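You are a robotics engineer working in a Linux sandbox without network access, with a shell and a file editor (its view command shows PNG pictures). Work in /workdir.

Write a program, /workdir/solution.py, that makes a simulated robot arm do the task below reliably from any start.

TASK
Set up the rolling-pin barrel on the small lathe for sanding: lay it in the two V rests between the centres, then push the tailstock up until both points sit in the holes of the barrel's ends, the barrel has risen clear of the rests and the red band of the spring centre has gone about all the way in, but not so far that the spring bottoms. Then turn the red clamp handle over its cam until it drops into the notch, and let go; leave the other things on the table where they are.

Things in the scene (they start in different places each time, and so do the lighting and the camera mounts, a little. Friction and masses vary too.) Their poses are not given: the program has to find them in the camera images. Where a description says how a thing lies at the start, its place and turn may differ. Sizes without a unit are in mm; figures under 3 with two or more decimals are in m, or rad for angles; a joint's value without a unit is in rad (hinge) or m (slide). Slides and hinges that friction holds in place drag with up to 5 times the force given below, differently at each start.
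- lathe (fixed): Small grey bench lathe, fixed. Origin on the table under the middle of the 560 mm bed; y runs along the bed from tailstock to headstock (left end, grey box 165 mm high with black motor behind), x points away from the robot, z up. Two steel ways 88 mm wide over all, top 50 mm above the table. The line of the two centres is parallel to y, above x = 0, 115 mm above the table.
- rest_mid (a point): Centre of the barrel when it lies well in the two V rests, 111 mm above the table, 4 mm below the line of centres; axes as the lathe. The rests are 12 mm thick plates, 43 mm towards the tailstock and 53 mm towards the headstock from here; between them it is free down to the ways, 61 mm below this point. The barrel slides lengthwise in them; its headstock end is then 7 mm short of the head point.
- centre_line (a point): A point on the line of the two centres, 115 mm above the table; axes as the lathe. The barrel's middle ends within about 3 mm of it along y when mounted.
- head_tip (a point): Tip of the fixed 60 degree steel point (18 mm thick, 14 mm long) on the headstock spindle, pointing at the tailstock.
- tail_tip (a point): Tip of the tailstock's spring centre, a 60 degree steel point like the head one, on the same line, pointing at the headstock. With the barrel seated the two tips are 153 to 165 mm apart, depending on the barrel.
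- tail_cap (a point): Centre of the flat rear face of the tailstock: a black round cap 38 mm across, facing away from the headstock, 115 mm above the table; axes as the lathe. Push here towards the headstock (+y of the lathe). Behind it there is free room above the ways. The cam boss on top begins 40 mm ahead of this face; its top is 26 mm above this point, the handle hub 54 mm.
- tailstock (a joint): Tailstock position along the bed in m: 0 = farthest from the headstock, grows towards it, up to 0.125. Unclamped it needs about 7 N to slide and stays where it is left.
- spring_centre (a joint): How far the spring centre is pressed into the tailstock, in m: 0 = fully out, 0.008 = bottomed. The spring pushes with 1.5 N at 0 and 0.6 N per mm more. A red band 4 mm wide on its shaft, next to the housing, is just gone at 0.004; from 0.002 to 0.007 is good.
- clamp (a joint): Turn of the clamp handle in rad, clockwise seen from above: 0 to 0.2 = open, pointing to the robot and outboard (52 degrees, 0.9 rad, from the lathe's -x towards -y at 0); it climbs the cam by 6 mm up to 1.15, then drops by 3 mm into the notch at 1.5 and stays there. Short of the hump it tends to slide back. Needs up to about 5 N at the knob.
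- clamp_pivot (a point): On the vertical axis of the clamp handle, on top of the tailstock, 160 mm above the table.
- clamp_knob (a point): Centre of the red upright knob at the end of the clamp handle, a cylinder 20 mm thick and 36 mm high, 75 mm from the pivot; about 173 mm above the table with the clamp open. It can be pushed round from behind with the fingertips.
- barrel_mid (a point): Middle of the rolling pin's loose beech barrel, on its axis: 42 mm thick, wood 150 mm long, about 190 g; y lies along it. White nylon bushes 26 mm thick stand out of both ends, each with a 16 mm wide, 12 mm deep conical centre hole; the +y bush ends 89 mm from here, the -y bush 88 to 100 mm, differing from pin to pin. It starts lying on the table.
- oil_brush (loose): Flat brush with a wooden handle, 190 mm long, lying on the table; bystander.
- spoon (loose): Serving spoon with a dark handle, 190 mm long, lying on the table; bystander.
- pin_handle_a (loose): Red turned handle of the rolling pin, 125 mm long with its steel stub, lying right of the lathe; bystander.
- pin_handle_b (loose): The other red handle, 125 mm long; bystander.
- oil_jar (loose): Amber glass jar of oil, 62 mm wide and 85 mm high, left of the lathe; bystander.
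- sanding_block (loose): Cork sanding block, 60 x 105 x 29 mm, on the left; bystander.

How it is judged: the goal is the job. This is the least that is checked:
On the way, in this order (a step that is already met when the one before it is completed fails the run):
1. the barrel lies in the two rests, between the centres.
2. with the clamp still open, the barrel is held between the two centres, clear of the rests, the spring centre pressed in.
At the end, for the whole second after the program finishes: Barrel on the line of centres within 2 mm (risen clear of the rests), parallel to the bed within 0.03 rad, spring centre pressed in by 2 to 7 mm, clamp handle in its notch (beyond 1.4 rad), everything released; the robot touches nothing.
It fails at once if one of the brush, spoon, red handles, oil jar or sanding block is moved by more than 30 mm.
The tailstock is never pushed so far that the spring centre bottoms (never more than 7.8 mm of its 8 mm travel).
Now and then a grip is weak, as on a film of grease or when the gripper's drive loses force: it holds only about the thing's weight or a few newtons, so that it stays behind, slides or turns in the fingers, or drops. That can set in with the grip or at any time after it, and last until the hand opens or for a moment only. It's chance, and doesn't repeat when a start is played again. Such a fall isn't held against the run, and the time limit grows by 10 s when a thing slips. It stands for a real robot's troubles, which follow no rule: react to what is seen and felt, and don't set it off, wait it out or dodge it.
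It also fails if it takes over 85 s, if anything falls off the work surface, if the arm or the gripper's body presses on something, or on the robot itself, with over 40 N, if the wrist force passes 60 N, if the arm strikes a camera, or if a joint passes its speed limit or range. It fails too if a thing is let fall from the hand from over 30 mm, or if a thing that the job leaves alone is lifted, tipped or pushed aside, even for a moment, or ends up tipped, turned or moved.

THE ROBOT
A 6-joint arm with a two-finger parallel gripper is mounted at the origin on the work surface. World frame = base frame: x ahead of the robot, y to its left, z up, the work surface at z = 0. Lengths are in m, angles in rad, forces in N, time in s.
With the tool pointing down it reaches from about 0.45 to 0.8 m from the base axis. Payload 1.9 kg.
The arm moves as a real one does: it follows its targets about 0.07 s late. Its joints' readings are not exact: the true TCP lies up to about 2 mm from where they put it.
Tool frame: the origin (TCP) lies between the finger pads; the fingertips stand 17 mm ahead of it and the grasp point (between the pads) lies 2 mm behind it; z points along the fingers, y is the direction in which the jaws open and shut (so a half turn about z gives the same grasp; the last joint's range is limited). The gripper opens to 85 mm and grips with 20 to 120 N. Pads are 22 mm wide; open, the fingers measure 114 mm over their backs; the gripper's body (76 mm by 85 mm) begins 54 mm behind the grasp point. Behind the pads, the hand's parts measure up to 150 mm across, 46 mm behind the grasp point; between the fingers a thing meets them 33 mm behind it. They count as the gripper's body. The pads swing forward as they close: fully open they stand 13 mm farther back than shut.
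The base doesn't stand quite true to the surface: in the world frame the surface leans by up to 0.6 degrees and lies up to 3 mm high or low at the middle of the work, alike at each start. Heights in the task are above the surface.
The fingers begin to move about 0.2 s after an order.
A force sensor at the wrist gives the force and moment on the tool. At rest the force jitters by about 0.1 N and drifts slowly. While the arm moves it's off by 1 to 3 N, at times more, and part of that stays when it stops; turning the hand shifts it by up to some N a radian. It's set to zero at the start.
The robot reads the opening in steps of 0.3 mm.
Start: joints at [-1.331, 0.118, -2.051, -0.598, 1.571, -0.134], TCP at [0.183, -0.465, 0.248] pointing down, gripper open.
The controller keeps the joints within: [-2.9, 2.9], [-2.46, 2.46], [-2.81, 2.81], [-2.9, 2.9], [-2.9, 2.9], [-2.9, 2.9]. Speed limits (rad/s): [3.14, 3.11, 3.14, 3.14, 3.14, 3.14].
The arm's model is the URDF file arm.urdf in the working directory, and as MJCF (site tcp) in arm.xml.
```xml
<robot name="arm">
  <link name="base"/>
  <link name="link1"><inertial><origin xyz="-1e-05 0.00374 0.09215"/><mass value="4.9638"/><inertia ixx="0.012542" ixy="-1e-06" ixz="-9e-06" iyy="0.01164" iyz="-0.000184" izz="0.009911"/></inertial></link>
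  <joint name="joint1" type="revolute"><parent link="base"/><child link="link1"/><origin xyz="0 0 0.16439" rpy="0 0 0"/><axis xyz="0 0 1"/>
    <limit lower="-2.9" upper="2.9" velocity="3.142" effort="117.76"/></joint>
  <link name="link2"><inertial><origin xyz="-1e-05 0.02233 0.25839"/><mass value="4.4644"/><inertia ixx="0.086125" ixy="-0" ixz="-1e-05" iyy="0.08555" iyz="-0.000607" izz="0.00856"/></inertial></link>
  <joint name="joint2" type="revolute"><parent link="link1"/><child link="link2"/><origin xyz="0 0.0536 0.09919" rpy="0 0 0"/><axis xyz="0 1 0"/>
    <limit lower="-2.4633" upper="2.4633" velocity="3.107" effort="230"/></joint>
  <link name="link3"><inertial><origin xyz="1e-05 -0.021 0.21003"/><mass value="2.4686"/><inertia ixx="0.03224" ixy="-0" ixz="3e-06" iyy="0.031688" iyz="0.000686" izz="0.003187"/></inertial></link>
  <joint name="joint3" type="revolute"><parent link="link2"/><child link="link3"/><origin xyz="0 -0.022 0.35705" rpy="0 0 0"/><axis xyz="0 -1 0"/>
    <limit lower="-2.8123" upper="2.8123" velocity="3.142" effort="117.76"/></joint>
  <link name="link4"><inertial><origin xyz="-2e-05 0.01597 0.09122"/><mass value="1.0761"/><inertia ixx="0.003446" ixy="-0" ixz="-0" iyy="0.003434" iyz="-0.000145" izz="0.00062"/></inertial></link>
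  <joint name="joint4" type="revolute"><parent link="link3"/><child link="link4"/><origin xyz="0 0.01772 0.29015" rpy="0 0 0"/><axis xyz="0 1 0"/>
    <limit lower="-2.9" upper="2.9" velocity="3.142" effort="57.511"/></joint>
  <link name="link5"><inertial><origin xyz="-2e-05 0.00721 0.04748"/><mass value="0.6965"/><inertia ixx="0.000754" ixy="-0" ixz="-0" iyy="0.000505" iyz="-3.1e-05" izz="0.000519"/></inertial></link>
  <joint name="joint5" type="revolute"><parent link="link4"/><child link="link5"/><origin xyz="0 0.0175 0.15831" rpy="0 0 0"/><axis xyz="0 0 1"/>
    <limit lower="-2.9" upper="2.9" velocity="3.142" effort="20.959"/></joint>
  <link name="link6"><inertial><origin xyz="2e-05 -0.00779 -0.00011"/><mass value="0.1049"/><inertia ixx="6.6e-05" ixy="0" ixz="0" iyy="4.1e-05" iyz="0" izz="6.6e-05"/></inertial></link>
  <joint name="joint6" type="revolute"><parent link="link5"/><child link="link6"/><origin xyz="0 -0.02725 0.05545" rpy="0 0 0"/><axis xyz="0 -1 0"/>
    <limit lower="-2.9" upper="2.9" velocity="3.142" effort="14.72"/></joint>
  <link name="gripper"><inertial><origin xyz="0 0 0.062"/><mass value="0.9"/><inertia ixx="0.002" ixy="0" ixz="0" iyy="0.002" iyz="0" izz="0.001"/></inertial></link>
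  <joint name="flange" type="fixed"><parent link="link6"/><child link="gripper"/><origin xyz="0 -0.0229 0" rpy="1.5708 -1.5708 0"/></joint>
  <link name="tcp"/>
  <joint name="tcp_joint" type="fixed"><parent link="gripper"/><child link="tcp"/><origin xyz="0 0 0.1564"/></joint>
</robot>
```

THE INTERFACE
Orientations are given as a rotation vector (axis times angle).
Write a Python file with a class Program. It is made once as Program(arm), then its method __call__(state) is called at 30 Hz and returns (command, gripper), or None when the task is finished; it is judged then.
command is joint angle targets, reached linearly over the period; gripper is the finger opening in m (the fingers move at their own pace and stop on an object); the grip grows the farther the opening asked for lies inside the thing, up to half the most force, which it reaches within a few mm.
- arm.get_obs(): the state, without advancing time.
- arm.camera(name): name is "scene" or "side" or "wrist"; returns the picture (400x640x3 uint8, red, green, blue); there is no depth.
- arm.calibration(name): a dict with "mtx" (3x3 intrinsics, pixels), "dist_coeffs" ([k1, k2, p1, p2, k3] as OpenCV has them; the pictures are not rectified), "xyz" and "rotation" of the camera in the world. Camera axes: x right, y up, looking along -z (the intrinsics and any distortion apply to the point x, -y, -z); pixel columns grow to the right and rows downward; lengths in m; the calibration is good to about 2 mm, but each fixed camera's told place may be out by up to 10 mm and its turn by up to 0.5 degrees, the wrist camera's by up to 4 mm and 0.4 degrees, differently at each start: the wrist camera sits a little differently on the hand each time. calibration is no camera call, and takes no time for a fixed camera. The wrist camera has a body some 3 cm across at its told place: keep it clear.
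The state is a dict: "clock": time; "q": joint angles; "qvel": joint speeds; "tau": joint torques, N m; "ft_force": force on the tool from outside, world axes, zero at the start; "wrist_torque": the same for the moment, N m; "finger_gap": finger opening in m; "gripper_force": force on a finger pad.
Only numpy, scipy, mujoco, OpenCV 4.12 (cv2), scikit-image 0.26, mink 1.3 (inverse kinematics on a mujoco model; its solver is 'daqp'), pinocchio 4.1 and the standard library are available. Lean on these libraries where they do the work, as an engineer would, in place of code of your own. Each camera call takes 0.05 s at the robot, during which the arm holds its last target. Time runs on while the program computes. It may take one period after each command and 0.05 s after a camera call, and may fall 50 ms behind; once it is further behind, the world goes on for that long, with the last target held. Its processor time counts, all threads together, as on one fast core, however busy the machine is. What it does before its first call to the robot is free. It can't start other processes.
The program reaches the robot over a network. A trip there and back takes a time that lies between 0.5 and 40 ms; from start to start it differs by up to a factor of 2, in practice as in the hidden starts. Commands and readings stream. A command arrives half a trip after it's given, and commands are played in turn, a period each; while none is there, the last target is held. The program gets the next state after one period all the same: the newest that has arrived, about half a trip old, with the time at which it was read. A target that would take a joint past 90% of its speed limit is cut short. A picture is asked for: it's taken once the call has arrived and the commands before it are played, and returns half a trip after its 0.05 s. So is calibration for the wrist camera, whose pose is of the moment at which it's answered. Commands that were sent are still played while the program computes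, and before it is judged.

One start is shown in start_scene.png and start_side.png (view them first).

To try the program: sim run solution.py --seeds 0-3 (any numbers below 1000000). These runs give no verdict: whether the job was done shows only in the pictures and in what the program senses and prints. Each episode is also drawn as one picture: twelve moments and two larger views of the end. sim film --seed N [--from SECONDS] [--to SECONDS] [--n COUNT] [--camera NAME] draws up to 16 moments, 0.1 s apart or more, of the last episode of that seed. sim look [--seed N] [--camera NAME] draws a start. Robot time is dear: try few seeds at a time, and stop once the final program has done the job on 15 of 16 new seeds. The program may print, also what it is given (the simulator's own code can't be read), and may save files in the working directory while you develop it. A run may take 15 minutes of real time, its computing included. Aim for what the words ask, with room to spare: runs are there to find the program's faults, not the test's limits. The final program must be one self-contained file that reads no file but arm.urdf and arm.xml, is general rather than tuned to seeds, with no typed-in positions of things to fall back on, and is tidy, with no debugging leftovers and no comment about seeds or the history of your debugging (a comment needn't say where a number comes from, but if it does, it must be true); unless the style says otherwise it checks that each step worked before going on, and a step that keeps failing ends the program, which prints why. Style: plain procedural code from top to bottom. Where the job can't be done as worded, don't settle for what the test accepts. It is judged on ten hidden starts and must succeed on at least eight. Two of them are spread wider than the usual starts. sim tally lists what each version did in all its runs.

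View /workdir/start_scene.png

View /workdir/start_side.png

```bash
cd /workdir; ls -la; cat arm.xml; sim --help; sim run --help; sim look --help; nproc
```

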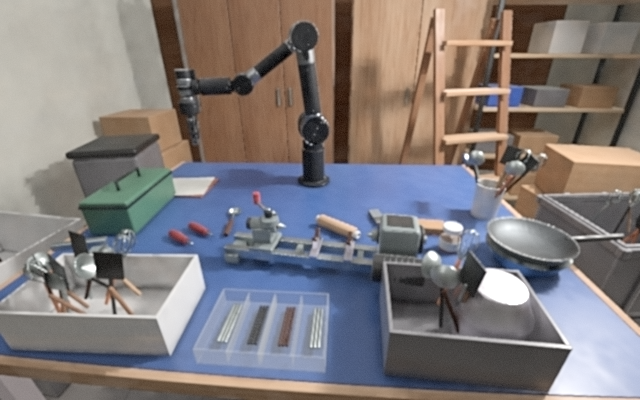

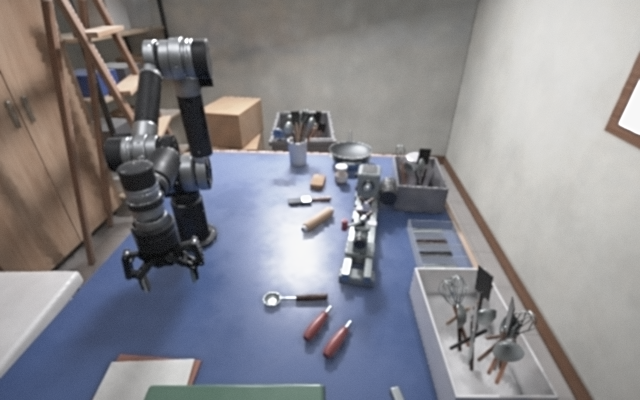

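```text
total 712
drwxr-xr-x  3 agent agent   4096 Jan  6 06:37 .
drwxr-xr-x 23 root  root    4096 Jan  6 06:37 ..
-rw-r--r--  1 agent agent   3038 Jan  1  1970 arm.urdf
-rw-r--r--  1 agent agent   2075 Jan  1  1970 arm.xml
drwxr-xr-x  2 agent agent   4096 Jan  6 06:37 pics
-rw-r--r--  1 agent agent 365477 Jan  1  1970 start_scene.png
-rw-r--r--  1 agent agent 336283 Jan  1  1970 start_side.png
<mujoco model="arm">
  <compiler angle="radian" eulerseq="XYZ"/>
  <worldbody>
    <body name="link1" pos="0 0 0.16439" euler="0 0 0">
      <joint name="joint1" axis="0 0 1" range="-2.9 2.9" armature="2.7"/>
      <inertial pos="-1e-05 0.00374 0.09215" mass="4.9638" fullinertia="0.012542 0.01164 0.009911 -1e-06 -9e-06 -0.000184"/>
      <body name="link2" pos="0 0.0536 0.09919" euler="0 0 0">
        <joint name="joint2" axis="0 1 0" range="-2.4633 2.4633" armature="7.08"/>
        <inertial pos="-1e-05 0.02233 0.25839" mass="4.4644" fullinertia="0.086125 0.08555 0.00856 -0 -1e-05 -0.000607"/>
        <body name="link3" pos="0 -0.022 0.35705" euler="0 0 0">
          <joint name="joint3" axis="0 -1 0" range="-2.8123 2.8123" armature="2.45"/>
          <inertial pos="1e-05 -0.021 0.21003" mass="2.4686" fullinertia="0.03224 0.031688 0.003187 -0 3e-06 0.000686"/>
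          <body name="link4" pos="0 0.01772 0.29015" euler="0 0 0">
            <joint name="joint4" axis="0 1 0" range="-2.9 2.9" armature="0.511"/>
            <inertial pos="-2e-05 0.01597 0.09122" mass="1.0761" fullinertia="0.003446 0.003434 0.00062 -0 -0 -0.000145"/>
            <body name="link5" pos="0 0.0175 0.15831" euler="0 0 0">
              <joint name="joint5" axis="0 0 1" range="-2.9 2.9" armature="0.273"/>
              <inertial pos="-2e-05 0.00721 0.04748" mass="0.6965" fullinertia="0.000754 0.000505 0.000519 -0 -0 -3.1e-05"/>
              <body name="link6" pos="0 -0.02725 0.05545" euler="0 0 0">
                <joint name="joint6" axis="0 -1 0" range="-2.9 2.9" armature="0.228"/>
                <inertial pos="2e-05 -0.00779 -0.00011" mass="0.1049" fullinertia="6.6e-05 4.1e-05 6.6e-05 0 0 0"/>
                <body name="gripper" pos="0 -0.0229 0" euler="1.5708 -1.5708 0">
                  <inertial pos="0 0 0.062" mass="0.9" diaginertia="0.002 0.002 0.001"/>
                  <site name="tcp" pos="0 0 0.1564"/>
                </body>
              </body>
            </body>
          </body>
        </body>
      </body>
    </body>
  </worldbody>
</mujoco>usage: sim [-h] {run,look,film,tally} ...

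positional arguments:
  {run,look,film,tally}

options:
  -h, --help            show this help message and exit
usage: sim run [-h] [--seeds SEEDS] [--film] program

positional arguments:
  program

options:
  -h, --help     show this help message and exit
  --seeds SEEDS
  --film
usage: sim look [-h] [--seed SEED] [--camera CAMERA]

options:
  -h, --help       show this help message and exit
  --seed SEED
  --camera CAMERA
4
```

```bash
cd /workdir; sim film --help; for s in 1 2 3 4 5 6; do sim look --seed $s --camera scene; done; sim look --seed 1 --camera wrist; sim look --seed 1; ls pics; sim tally
```

```text
usage: sim film [-h] [--seed SEED] [--from START] [--to STOP] [--n N]
                [--camera CAMERA]

options:
  -h, --help       show this help message and exit
  --seed SEED
  --from START
  --to STOP
  --n N
  --camera CAMERA
picture: /workdir/pics/look_1.png
picture: /workdir/pics/look_2.png
picture: /workdir/pics/look_3.png
picture: /workdir/pics/look_4.png
picture: /workdir/pics/look_5.png
picture: /workdir/pics/look_6.png
picture: /workdir/pics/look_7.png
picture: /workdir/pics/look_8.png
look_1.png
look_2.png
look_3.png
look_4.png
look_5.png
look_6.png
look_7.png
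look_8.png
no runs yet
```

```bash
cd /workdir; python -c "
import cv2,numpy as np
ims=[cv2.imread(f'pics/look_{i}.png') for i in range(1,9)]
print([i.shape for i in ims])
cv2.imwrite('m.png',np.vstack([np.hstack(ims[i:i+2]) for i in (0,2,4)]))
"
```

View /workdir/m.png

View /workdir/pics/look_7.png

```text
[(400, 640, 3), (400, 640, 3), (400, 640, 3), (400, 640, 3), (400, 640, 3), (400, 640, 3), (400, 640, 3), (400, 640, 3)]
```

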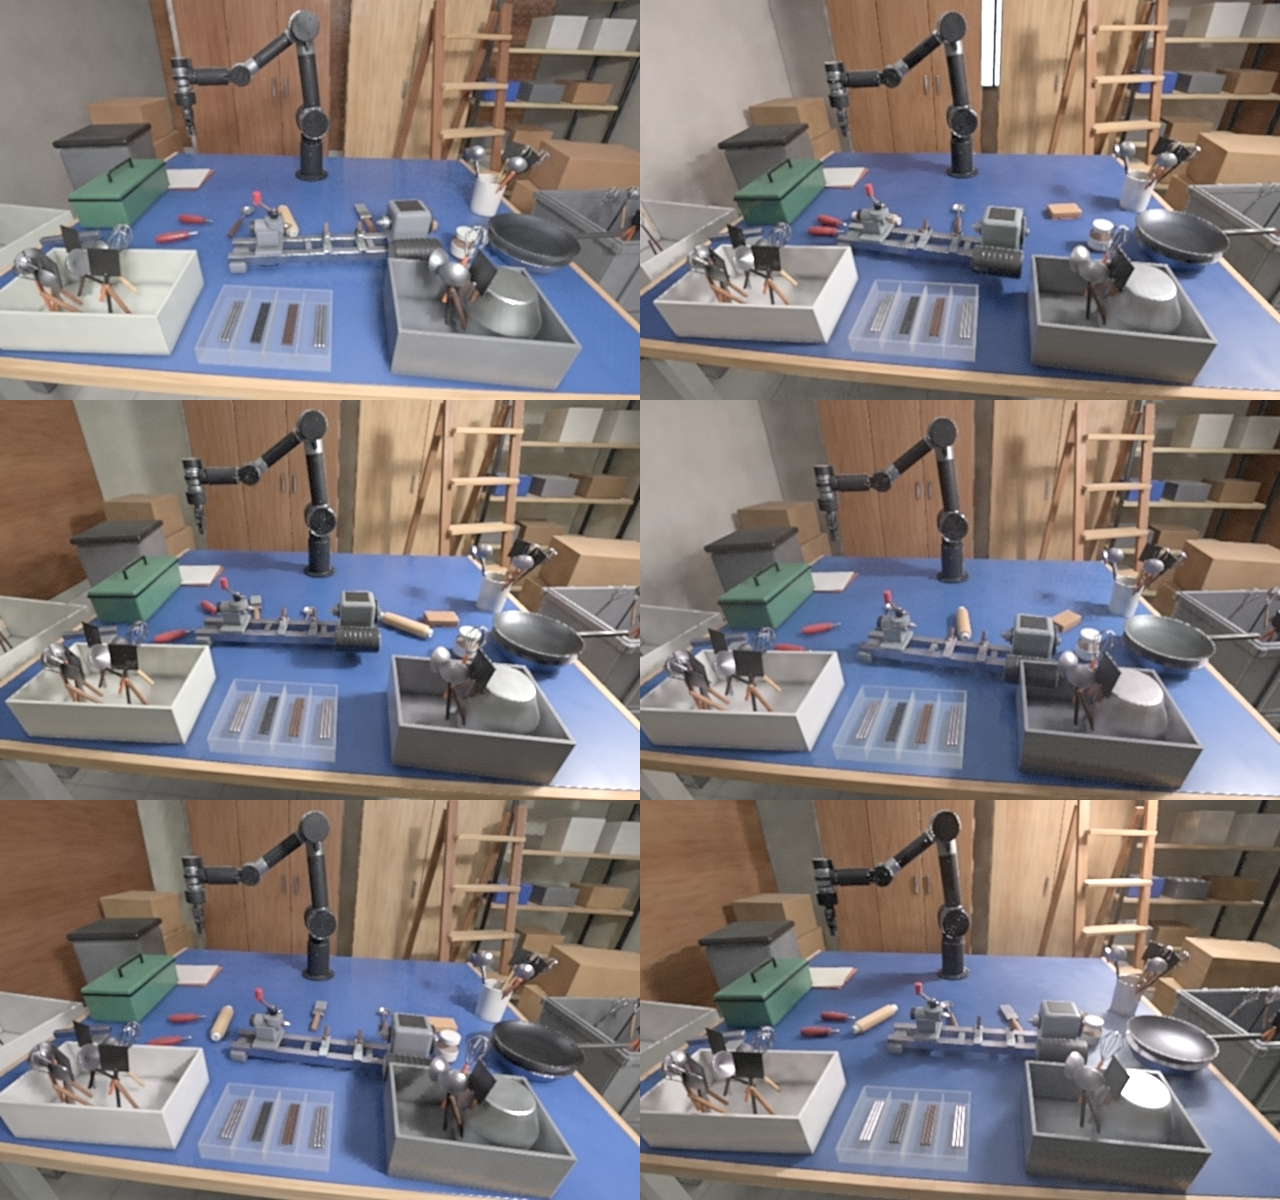

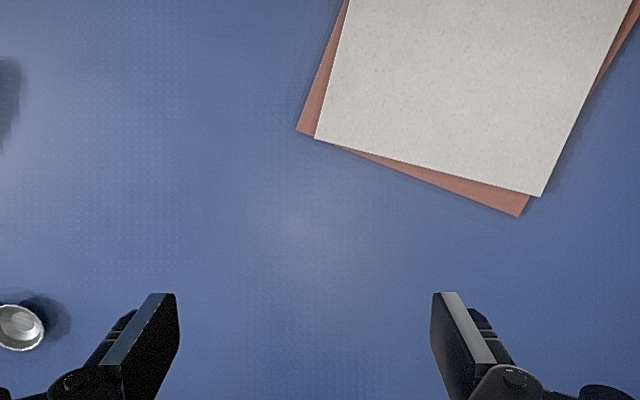

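```bash
cd /workdir; mkdir -p dev; cat > dev/p0.py <<'E'
import numpy as np, mujoco
from scipy.spatial.transform import Rotation as R
class Program:
    def __init__(s,arm):
        s.arm=arm
    def __call__(s,st):
        np.set_printoptions(precision=4,suppress=True)
        print(st)
        for n in ('scene','side','wrist'): print(n,s.arm.calibration(n))
        m=mujoco.MjModel.from_xml_path('arm.xml');d=mujoco.MjData(m);d.qpos[:]=st['q'];mujoco.mj_forward(m,d)
        p=d.site_xpos[0];M=d.site_xmat[0].reshape(3,3);c=s.arm.calibration('wrist')
        print(p,M); print(M.T@(np.array(c['xyz'])-p)); print(M.T@R.from_rotvec(c['rotation']).as_matrix())
        return None
E
sim run dev/p0.py --seeds 0-1
```

```text
seed 0: ran (1.37 s)
  peaks (forces smoothed over 0.04 s; joint_speed as a share of its limit): {'wrist_N': 0.01, 'joint_speed': 0.0}
  printed:
    {'clock': 0.0, 'q': array([-1.331 ,  0.1182, -2.0514, -0.5976,  1.5708, -0.134 ]), 'qvel': array([ 0.0017, -0.0008, -0.0037, -0.002 , -0.0029, -0.0002]), 'tau': array([  0.0957, -25.2606,  18.3266,  -4.3967,   0.0006,   0.0048]), 'ft_force': array([0., 0., 0.]), 'wrist_torque': array([-0.0001, -0.001 ,  0.0006]), 'gripper_force': 0.0, 'finger_gap': 0.085492}
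    scene {'mtx': array([[296.1523,   0.    , 317.4317],
           [  0.    , 296.1523, 195.4616],
           [  0.    ,   0.    ,   1.    ]]), 'dist_coeffs': array([-0.0259,  0.    ,  0.    ,  0.    ,  0.    ]), 'xyz': array([1.313 , 0.1214, 0.5898]), 'rotation': array([0.8138, 0.8794, 1.4867])}
    side {'mtx': array([[329.3566,   0.    , 320.239 ],
           [  0.    , 329.3566, 201.7301],
           [  0.    ,   0.    ,   1.    ]]), 'dist_coeffs': array([-0.0215,  0.    ,  0.    ,  0.    ,  0.    ]), 'xyz': array([ 0.5527, -0.9244,  0.7283]), 'rotation': array([1.0073, 0.0483, 0.0913])}
    wrist {'mtx': array([[437.5712,   0.    , 321.3036],
           [  0.    , 437.5712, 201.0405],
           [  0.    ,   0.    ,   1.    ]]), 'dist_coeffs': array([0.0412, 0.    , 0.    , 0.    , 0.    ]), 'xyz': array([ 0.2102, -0.5443,  0.3739]), 'rotation': array([-0.0851,  0.4541, -2.7342])}
    [ 0.1825 -0.4652  0.2478] [[ 0.3651 -0.9309 -0.0003]
     [-0.9309 -0.3651  0.0012]
     [-0.0012 -0.0002 -1.    ]]
    [ 0.0835  0.0031 -0.1262]
    [[-0.0002  0.9467  0.322 ]
     [ 1.      0.0001  0.0004]
     [ 0.0003  0.322  -0.9467]]
seed 1: ran (1.35 s)
  peaks (forces smoothed over 0.04 s; joint_speed as a share of its limit): {'wrist_N': 0.01, 'joint_speed': 0.0}
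  printed:
    {'clock': 0.0, 'q': array([-1.331 ,  0.1182, -2.0514, -0.5976,  1.5708, -0.134 ]), 'qvel': array([-0.0006,  0.0008, -0.0032, -0.0008,  0.0035,  0.0027]), 'tau': array([  0.0983, -25.2765,  18.3326,  -4.3949,   0.014 ,   0.0113]), 'ft_force': array([0., 0., 0.]), 'wrist_torque': array([0.0113, 0.0076, 0.0043]), 'gripper_force': 0.0, 'finger_gap': 0.085492}
    scene {'mtx': array([[296.1523,   0.    , 317.4317],
           [  0.    , 296.1523, 195.4616],
           [  0.    ,   0.    ,   1.    ]]), 'dist_coeffs': array([-0.0259,  0.    ,  0.    ,  0.    ,  0.    ]), 'xyz': array([1.3173, 0.1011, 0.5477]), 'rotation': array([0.8437, 0.8825, 1.4506])}
    side {'mtx': array([[329.3566,   0.    , 320.239 ],
           [  0.    , 329.3566, 201.7301],
           [  0.    ,   0.    ,   1.    ]]), 'dist_coeffs': array([-0.0215,  0.    ,  0.    ,  0.    ,  0.    ]), 'xyz': array([ 0.5524, -0.9104,  0.7432]), 'rotation': array([0.9901, 0.0654, 0.0572])}
    wrist {'mtx': array([[437.5712,   0.    , 321.3036],
           [  0.    , 437.5712, 201.0405],
           [  0.    ,   0.    ,   1.    ]]), 'dist_coeffs': array([0.0412, 0.    , 0.    , 0.    , 0.    ]), 'xyz': array([ 0.2102, -0.5443,  0.3739]), 'rotation': array([-0.0851,  0.4541, -2.7342])}
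    [ 0.1825 -0.4652  0.2478] [[ 0.3651 -0.931  -0.0003]
     [-0.931  -0.3651  0.0012]
     [-0.0012 -0.0002 -1.    ]]
    [ 0.0835  0.0031 -0.1262]
    [[-0.0002  0.9467  0.322 ]
     [ 1.      0.0001  0.0004]
     [ 0.0003  0.322  -0.9467]]
2 run
```

```bash
cd /workdir; mkdir -p data; cat > dev/lib.py <<'E'
import numpy as np, mujoco, mink, cv2, pickle, time
from scipy.spatial.transform import Rotation as R
DT=1/30
model=mujoco.MjModel.from_xml_path('arm.xml')
conf=mink.Configuration(model)
task=mink.FrameTask('tcp','site',position_cost=1.0,orientation_cost=0.3,lm_damping=1e-3)
def fk(q):
    conf.update(np.array(q)); T=conf.get_transform_frame_to_world('tcp','site')
    return T.translation().copy(),T.rotation().as_matrix()
def ik(p,M,q0,n=30):
    conf.update(np.array(q0)); task.set_target(mink.SE3.from_rotation_and_translation(mink.SO3.from_matrix(M),np.array(p,float)))
    for i in range(n):
        v=mink.solve_ik(conf,[task],1.0,'daqp',1e-6); 
        v=v*min(1,0.4/max(1e-9,abs(v).max()))
        conf.integrate_inplace(v,1.0)
        if abs(v).max()<1e-5: break
    return conf.q.copy()
def down(yaw,tilt=0):
    return R.from_euler('z',yaw).as_matrix()@np.diag([1,-1,-1.])@R.from_euler('y',tilt).as_matrix()
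E
cat dev/lib.py > dev/p1.py; cat >> dev/p1.py <<'E'
class Program:
    def __init__(s,arm):
        s.arm=arm; s.g=s.run(); s.st=arm.get_obs(); s.q=np.array(s.st['q'])
    def __call__(s,st):
        s.st=st
        return next(s.g,None)
    def run(s):
        rec=[]
        for n in ('scene','side'): rec.append(dict(name=n,img=s.arm.camera(n),cal=s.arm.calibration(n)))
        for p,yaw,t in [((0.55,-0.15,0.36),0,0.2),((0.55,0.2,0.36),0,0.2),((0.66,0.2,0.3),0,0.33),((0.66,0.0,0.3),0,0.33),((0.66,0.1,0.25),1.57,0),((0.66,0.1,0.25),-1.57,0),((0.66,-0.1,0.25),-1.57,0)]:
            q=ik(p,down(yaw,t),s.q,100); print(q.round(2),fk(q)[0].round(3))
            T=max(0.6,abs(q-s.q).max()/1.0); n=int(T/DT); q0=s.q
            for i in range(1,n+1):
                u=i/n;u=u**3*(10-15*u+6*u*u); s.q=q0+u*(q-q0); yield s.q,0.085
            for i in range(10): yield s.q,0.085
            img=s.arm.camera('wrist');cal=s.arm.calibration('wrist'); yield s.q,0.085
            rec.append(dict(name='wrist',img=img,cal=cal,st=s.st)); print(s.st['clock'],s.st['ft_force'].round(2),(s.st['q']-s.q).round(4))
        pickle.dump(rec,open('data/p1_%d.pkl'%int(time.time()*10),'wb'))
E
sim run dev/p1.py --seeds 0; ls data; python -c "
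import pickle,glob,cv2,numpy as np
r=pickle.load(open(sorted(glob.glob('data/p1*'))[-1],'rb'))
ims=[x['img'][...,::-1] for x in r[1:]]
cv2.imwrite('m.png',np.vstack([np.hstack(ims[i:i+2]) for i in (0,2,4,6)]))
"
```

View /workdir/m.png

```text
seed 0: ran (12.8 s)
  peaks (forces smoothed over 0.04 s; joint_speed as a share of its limit): {'wrist_N': 5.03, 'joint_speed': 0.63}
  printed:
    [-0.41  0.12 -1.79 -0.52  1.65 -0.41] [ 0.55 -0.15  0.36]
    1.55 [-1.11 -0.46 -0.24] [-0.0001  0.0004  0.0003 -0.0003 -0.0003  0.0002]
    [ 0.25  0.17 -1.74 -0.53  1.52  0.25] [0.55 0.2  0.36]
    2.675 [-1.07 -0.37 -0.32] [-0.0016 -0.0007 -0.0003  0.0009  0.0006 -0.0005]
    [ 0.22  0.5  -1.61 -0.86  1.5   0.21] [0.66 0.2  0.3 ]
    3.7667 [-1.12 -0.44 -0.49] [-0.0005 -0.0003  0.     -0.      0.0002  0.0004]
    [-0.11  0.42 -1.74 -0.92  1.61 -0.11] [0.66 0.   0.3 ]
    4.8583 [-1.08 -0.53 -0.43] [-0.0002 -0.0015  0.0007  0.     -0.0005  0.0001]
    [ 0.05  0.54 -1.43 -0.4   1.57 -1.52] [0.66 0.1  0.25]
    6.75 [-0.71 -1.87  0.11] [ 0.0005 -0.     -0.0005 -0.0005  0.0004  0.    ]
    [ 0.05  0.54 -1.43 -0.4   1.57  1.62] [0.66 0.1  0.25]
    10.375 [ 0.45 -0.18  0.2 ] [ 0.0005  0.0001 -0.     -0.0001  0.0001 -0.    ]
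    [-0.25  0.54 -1.43 -0.4   1.57  1.32] [ 0.66 -0.1   0.25]
    11.4667 [ 0.24 -0.09 -0.22] [-0.0001  0.0001 -0.     -0.0001 -0.0009  0.0004]
seed 0 drawn, picture: /workdir/pics/film_3_0.png
1 run
p1_17992175624.pkl
```

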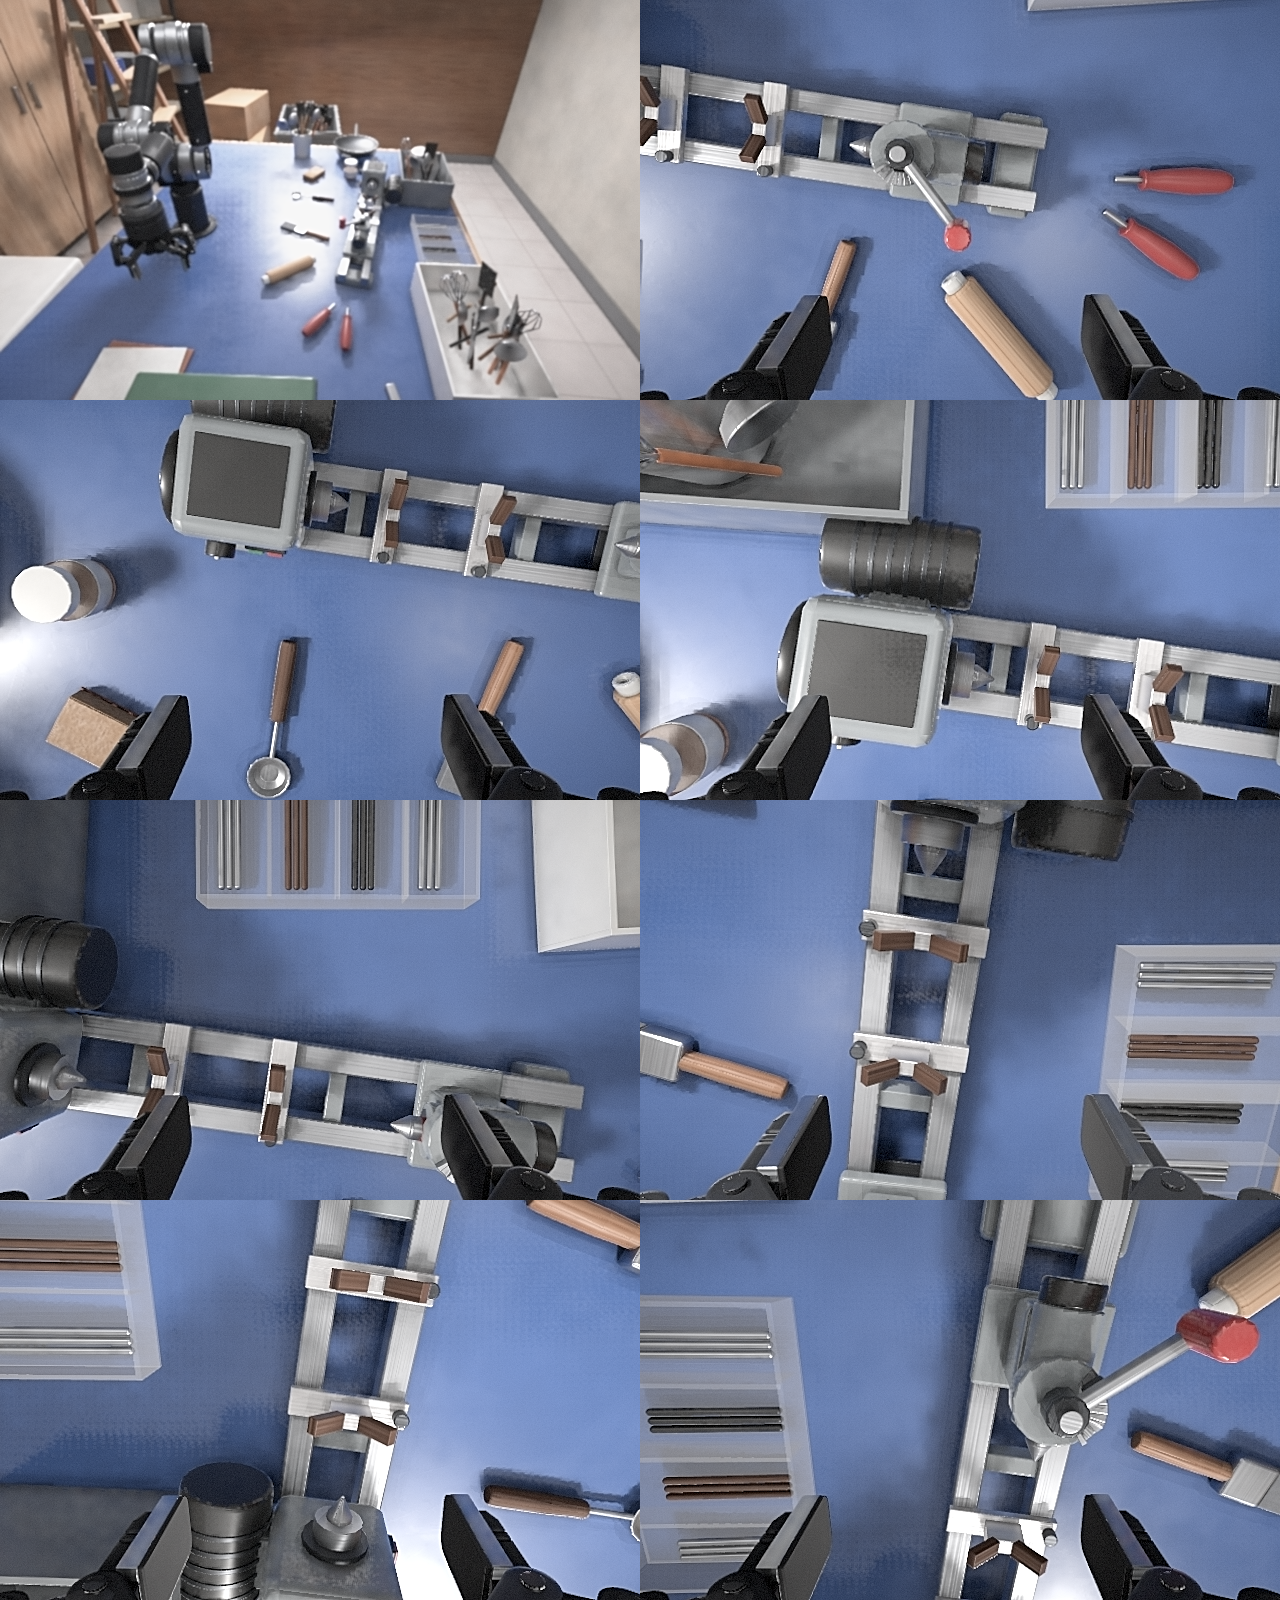

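```bash
cd /workdir; python -c "
import pickle,glob,cv2,numpy as np
r=pickle.load(open(sorted(glob.glob('data/p1*'))[-1],'rb'))
def c(i,x,y,w=213,h=133,k=3): return cv2.resize(r[i]['img'][y:y+h,x:x+w,::-1],None,fx=k,fy=k,interpolation=cv2.INTER_CUBIC)
ims=[c(2,190,90),c(2,270,260),c(3,300,60),c(5,370,260),c(6,180,90),c(6,180,200),c(7,260,40),c(8,340,160)]
cv2.imwrite('m.png',np.vstack([np.hstack(ims[i:i+2]) for i in (0,2,4,6)]))
"
```

View /workdir/m.png

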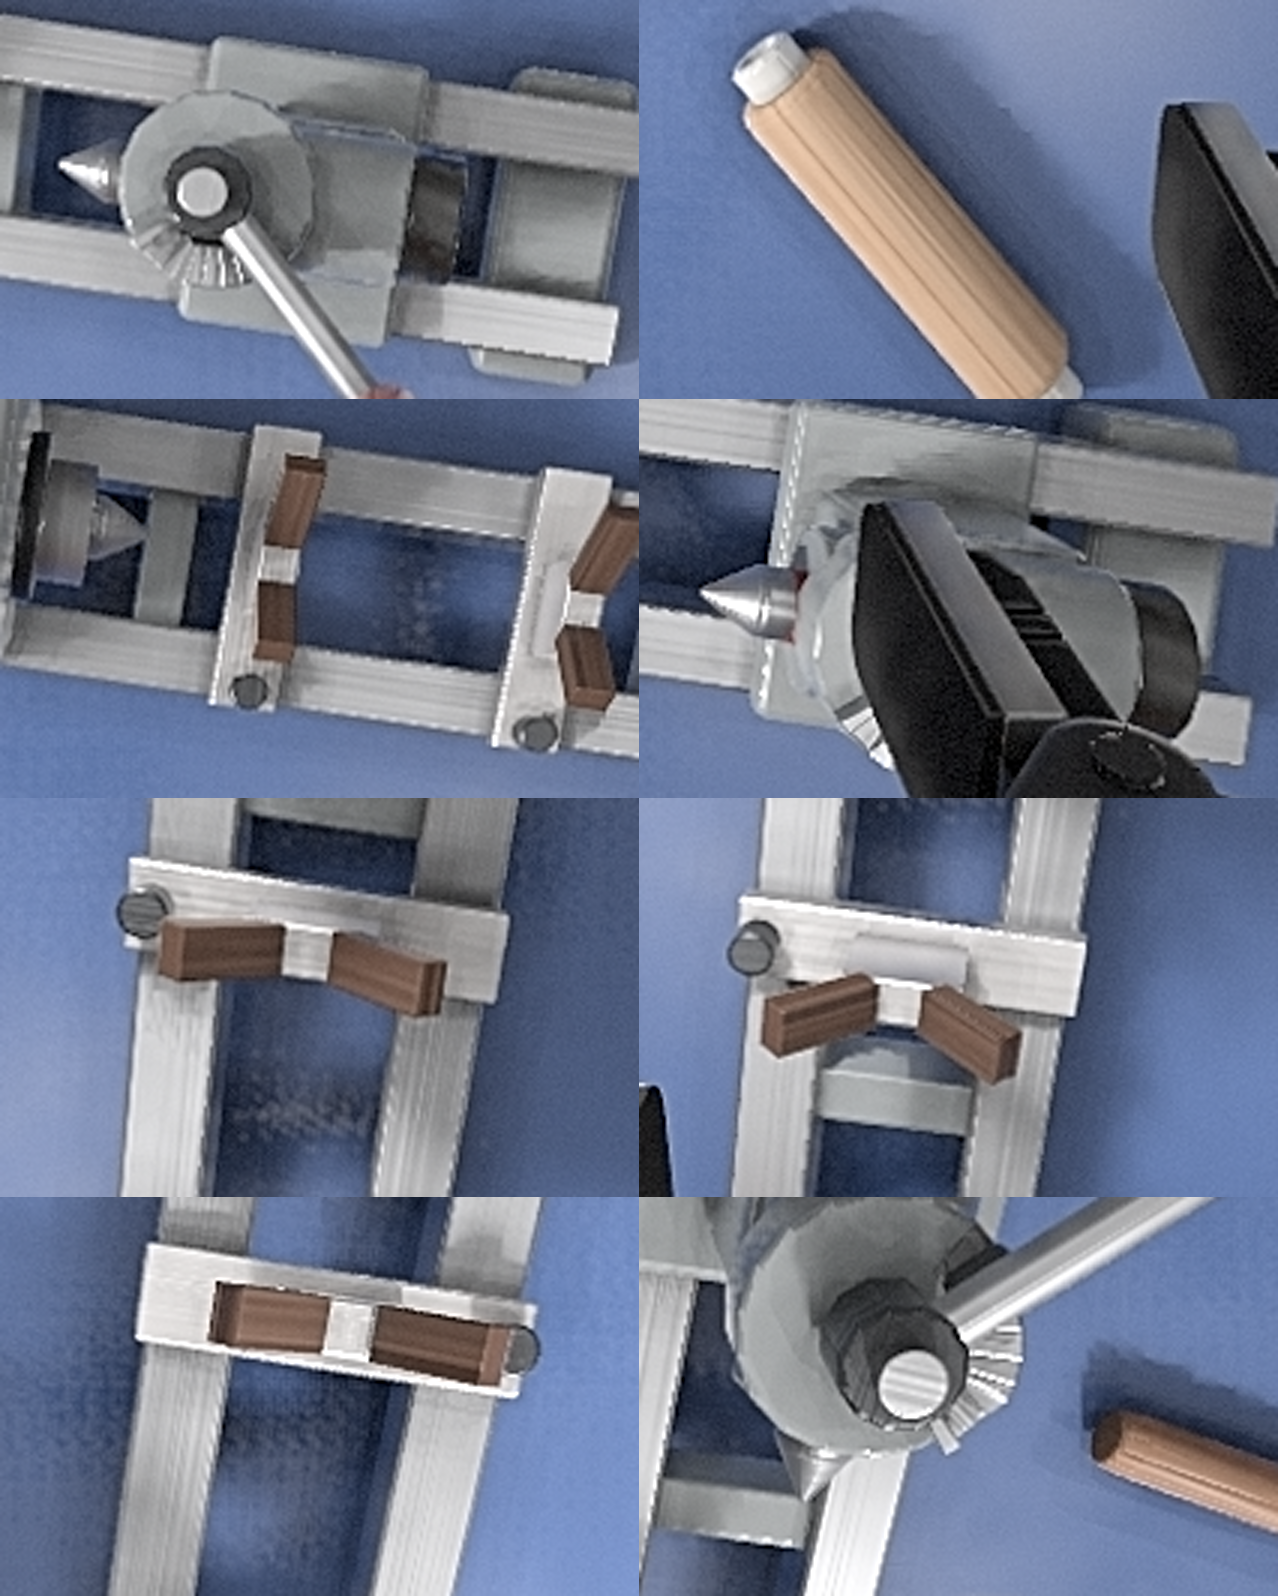

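```bash
cd /workdir; cat > dev/g1.py <<'E'
import sys; sys.path.insert(0,'dev')
from lib import *
import glob
from scipy.optimize import least_squares
np.set_printoptions(precision=4,suppress=True,linewidth=150)
r=pickle.load(open(sorted(glob.glob('data/p1*'))[-1],'rb'))[2:]
out=[]
for i,v in enumerate(r):
    im=cv2.GaussianBlur(v['img'],(3,3),0).astype(float)+1
    warm=(im[...,0]-im[...,2])/im.sum(2)
    m=(warm>0.08).astype(np.uint8)
    n,l,s,c=cv2.connectedComponentsWithStats(m)
    print(i)
    for k in range(1,n):
        if s[k,4]>80: print('  ',c[k].round(1),s[k,4],np.median(im[l==k],0))
    out.append(np.clip(128+warm*400,0,255).astype(np.uint8))
cv2.imwrite('m.png',np.vstack([np.hstack(out[i:i+2]) for i in (0,2,4)]))
E
python dev/g1.py
```

View /workdir/m.png

```text
0
   [ 5.8 93.3] 292 [94. 76. 68.]
   [115.9 108.5] 395 [109.  86.  76.]
   [  6.2 129.3] 297 [60. 44. 39.]
   [112.3 148.2] 417 [80. 62. 55.]
   [546.2 180.6] 1964 [153.  79.  81.]
   [519.9 250.1] 1850 [166.  89.  90.]
   [317.3 236. ] 564 [211. 109. 109.]
   [197.9 273.2] 953 [171. 136. 115.]
   [360.7 337.9] 4232 [198. 166. 140.]
1
   [398.   93.6] 356 [100.  79.  68.]
   [502.5 109.6] 393 [102.  80.  69.]
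   [391.  134.2] 278 [79.5 62.  55. ]
   [494.3 149.7] 362 [87. 69. 61.]
   [500.5 277.2] 1266 [173. 135. 115.]
   [283.6 279.7] 984 [118.  95.  84.]
   [ 90.6 326.6] 3553 [195. 167. 144.]
   [631.3 306.3] 407 [200. 169. 144.]
2
   [500.   40.6] 1452 [118.  97.  89.]
   [47.6 29.9] 166 [130. 108. 100.]
   [74.3 62.2] 1713 [129.  94.  75.]
   [408.4 259.8] 373 [124.  98.  86.]
   [527.1 277.9] 489 [128. 101.  90.]
   [402.  304.9] 425 [95. 75. 66.]
   [520.8 322.8] 577 [102.  81.  71.]
3
   [288.5  42.7] 344 [88. 71. 65.]
   [296.8  42.6] 311 [90. 73. 67.]
   [304.4  43.5] 356 [101.  82.  74.]
   [156.4 260.2] 398 [102.  81.  72.]
   [276.7 277.8] 342 [109.  87.  76.]
   [151.1 299.9] 300 [73. 57. 50.]
   [270.3 321.9] 457 [84. 65. 57.]
4
   [252.5 140.5] 646 [87. 68. 59.]
   [308.7 148.8] 620 [111.  86.  75.]
   [551.6 246.5] 2430 [106.  86.  79.]
   [ 93.3 274.1] 2124 [185. 146. 124.]
   [239.5 271.3] 655 [96. 76. 67.]
   [289.6 277.8] 580 [117.  92.  82.]
5
   [591.6  19.7] 2678 [192. 152. 129.]
   [57.8 44. ] 865 [117.  96.  85.]
   [58.4 54.8] 908 [117.5  97.   88. ]
   [59.5 65.5] 838 [116.  95.  84.]
   [349.4  80.3] 685 [128. 101.  89.]
   [406.1  89.1] 799 [100.  79.  69.]
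   [324.6 224.5] 519 [128. 102.  90.]
   [376.4 230. ] 627 [96. 75. 66.]
   [534.8 301. ] 1538 [96. 77. 68.]
6
   [597.3 104.7] 6021 [162.  99.  95.]
   [540.8 255.3] 1753 [159. 126. 105.]
   [ 87.2 286.2] 2130 [74. 58. 52.]
   [342.4 351.1] 439 [62. 48. 43.]
   [387.4 356.6] 549 [73. 57. 49.]
```

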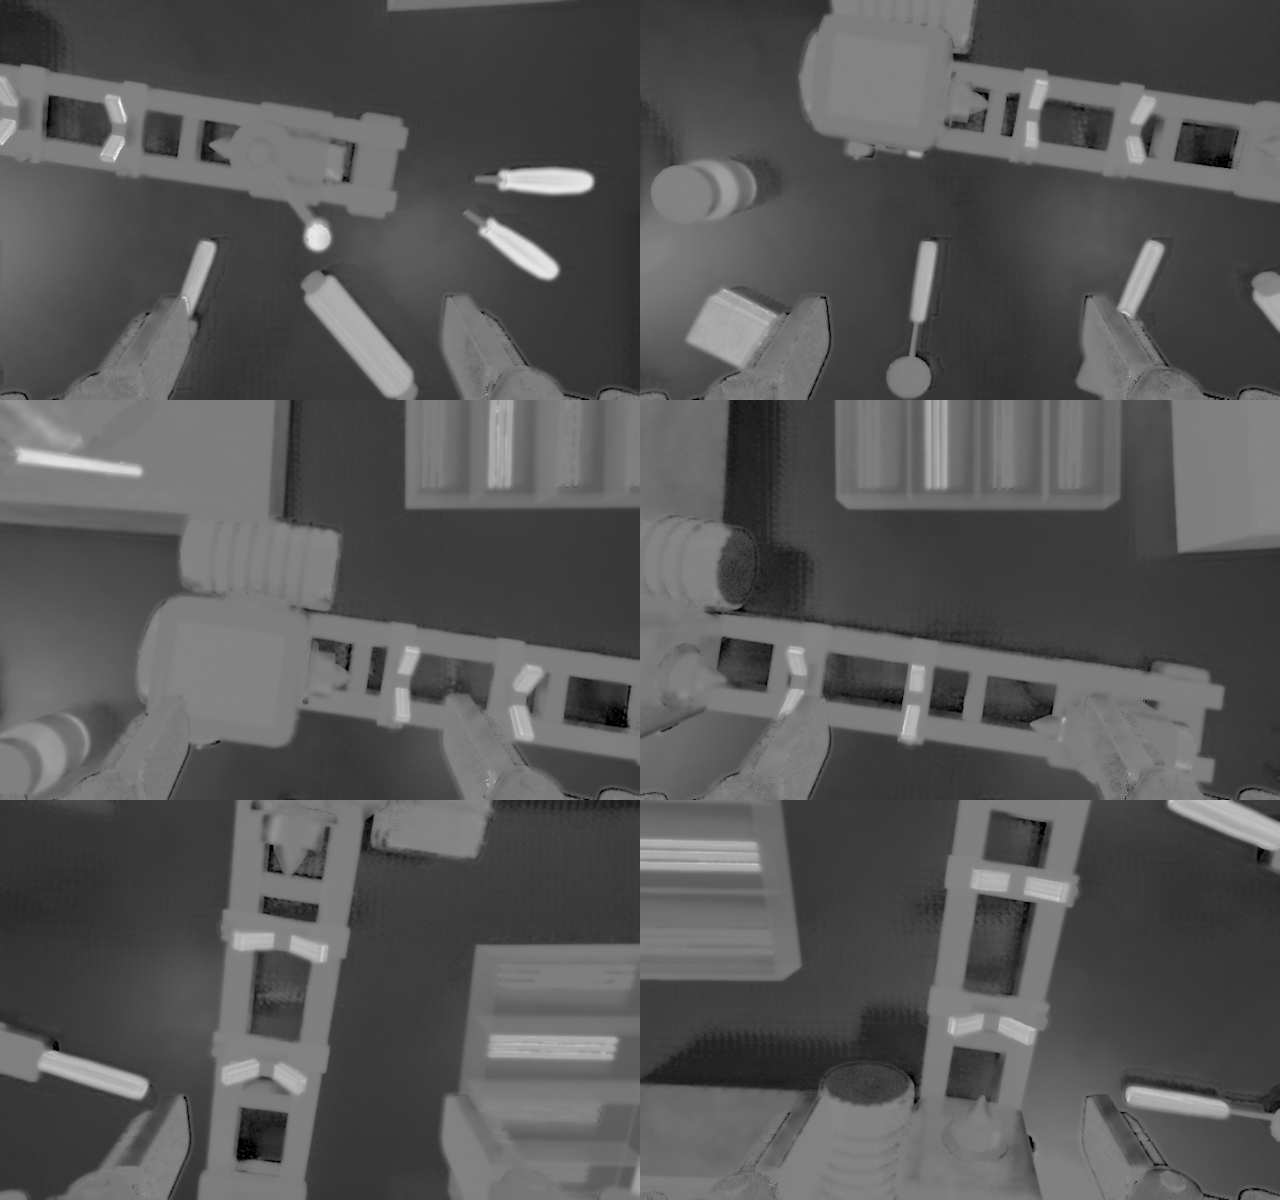

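```bash
cd /workdir; cat >> dev/lib.py <<'E'
E
cat > dev/g2.py <<'E'
import sys; sys.path.insert(0,'dev')
from lib import *
import glob
from scipy.optimize import least_squares
np.set_printoptions(precision=4,suppress=True,linewidth=150)
r=pickle.load(open(sorted(glob.glob('data/p1*'))[-1],'rb'))[2:]
for v in r:
    p,M=fk(v['st']['q']); c=v['cal']; print(M.T@(c['xyz']-p),R.from_matrix(M.T@R.from_rotvec(c['rotation']).as_matrix()).as_rotvec())
def z(x0,y0,x,y,col,row): return (x0+(x-639*col+.5)/3-.5,y0+(y-399*row+.5)/3-.5)
obs={'TF':{0:(115.9,108.5),1:(502.5,109.6),2:(527.1,277.9),3:(276.7,277.8),4:(289.6,277.8),5:(349.4,80.3),6:(342.4,351.1)},
'TN':{0:(112.3,148.2),1:(494.3,149.7),2:(520.8,322.8),3:(270.3,321.9),4:(239.5,271.3),5:(406.1,89.1),6:(387.4,356.6)},
'HF':{1:(398,93.6),2:(408.4,259.8),3:(156.4,260.2),4:(308.7,148.8),5:(324.6,224.5)},
'HN':{1:(391,134.2),2:(402,304.9),4:(252.5,140.5),5:(376.4,230)},
'ttip':{0:z(190,90,57,166,0,0),3:z(370,260,697,594,1,1),6:z(340,160,808,1503,1,3)},
'htip':{1:z(300,60,150,533,0,1),4:(288.5,78),5:(343,299),3:(86,281)},
'hub':{0:z(190,90,200,190,0,0),6:z(340,160,914,1384,1,3)},
'knob':{0:(317.3,236),6:(578,136)}}
names=list(obs)
def proj(v,P,d):
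    p,M=fk(v['st']['q']);c=v['cal'];C=R.from_rotvec(c['rotation']).as_matrix()@np.diag([1,-1,-1.])@R.from_rotvec(d[3:]).as_matrix()
    X=(P-(c['xyz']+M@d[:3]))@C
    return cv2.projectPoints(X.reshape(-1,3),np.zeros(3),np.zeros(3),c['mtx'],c['dist_coeffs'])[0].reshape(-1,2)
def res(x):
    o=[x[:3]/0.003,x[3:6]/0.005]
    for k,n in enumerate(names):
        for i,uv in obs[n].items(): o.append(proj(r[i],x[6+3*k:9+3*k],x[:6])[0]-uv)
    return np.concatenate(o)
s=least_squares(res,np.r_[np.zeros(6),np.tile([.66,.05,.1],len(names))])
print(s.x[:6],s.fun.round(1))
P=dict(zip(names,s.x[6:].reshape(-1,3)))
T=(P['TF']+P['TN'])/2;H=(P['HF']+P['HN'])/2;y=H-T;print(np.linalg.norm(y),y);y[2]=0;y/=np.linalg.norm(y);L=np.c_[np.cross(y,[0,0,1]),y,[0,0,1]];o=T+.043*y;o[2]=0
print(o,np.arctan2(-y[0],y[1]))
for n in names: print(n,P[n],(P[n]-o)@L)
E
python dev/g2.py
```

```text
[ 0.0835  0.0031 -0.1262] [2.044  2.0442 0.3384]
[ 0.0835  0.0031 -0.1262] [2.0441 2.0441 0.3387]
[ 0.0835  0.0031 -0.1262] [2.0439 2.0443 0.3385]
[ 0.0836  0.0032 -0.1263] [2.0438 2.0444 0.3383]
[ 0.0835  0.0031 -0.1263] [2.0439 2.0442 0.3383]
[ 0.0835  0.0031 -0.1262] [2.044  2.0442 0.3385]
[ 0.0836  0.0031 -0.1262] [2.0438 2.0444 0.3385]
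[ 0.0021 -0.0022  0.0021 -0.0005  0.0067 -0.0032] [ 0.7 -0.7  0.7 -0.1  1.3 -0.6 -0.3  0.2  0.1  0.3 -0.1  0.1  0.7 -0.4  0.1 -0.2 -0.1  0.1  0.   0.2  0.1  0.3  0.2 -0.2 -0.1 -0.3  0.5 -0.2  0.5
 -0.2 -0.1  0.1  1.1  0.4  0.2 -0.2 -0.1  0.2  0.5  0.   0.3 -0.2  0.2  0.4  0.4  0.2 -0.2 -0.1  0.5 -0.1  0.5  0.1 -0.4  0.5  0.2  0.3 -0.6 -0.2
  0.2  0.3 -1.4  0.2 -1.  -0.7 -0.9 -1.   0.6  0.6 -0.4  0.4 -0.8 -0.4  0.2 -0.4]
0.09618257202472649 [0.014  0.0951 0.0021]
[0.6287 0.0767 0.    ] -0.14654107836317348
TF [0.6402 0.0316 0.0921] [ 0.018  -0.043   0.0921]
TN [0.6046 0.0368 0.092 ] [-0.018 -0.043  0.092]
HF [0.6546 0.1269 0.0953] [0.0183 0.0535 0.0953]
HN [0.6183 0.1317 0.0929] [-0.0183  0.0529  0.0929]
ttip [ 0.6081 -0.0553  0.1135] [-0.0011 -0.1336  0.1135]
htip [0.6429 0.1717 0.1161] [0.0001 0.096  0.1161]
hub [ 0.6025 -0.1051  0.1694] [ 0.0006 -0.1837  0.1694]
knob [ 0.5413 -0.1498  0.1746] [-0.0534 -0.2368  0.1746]
```

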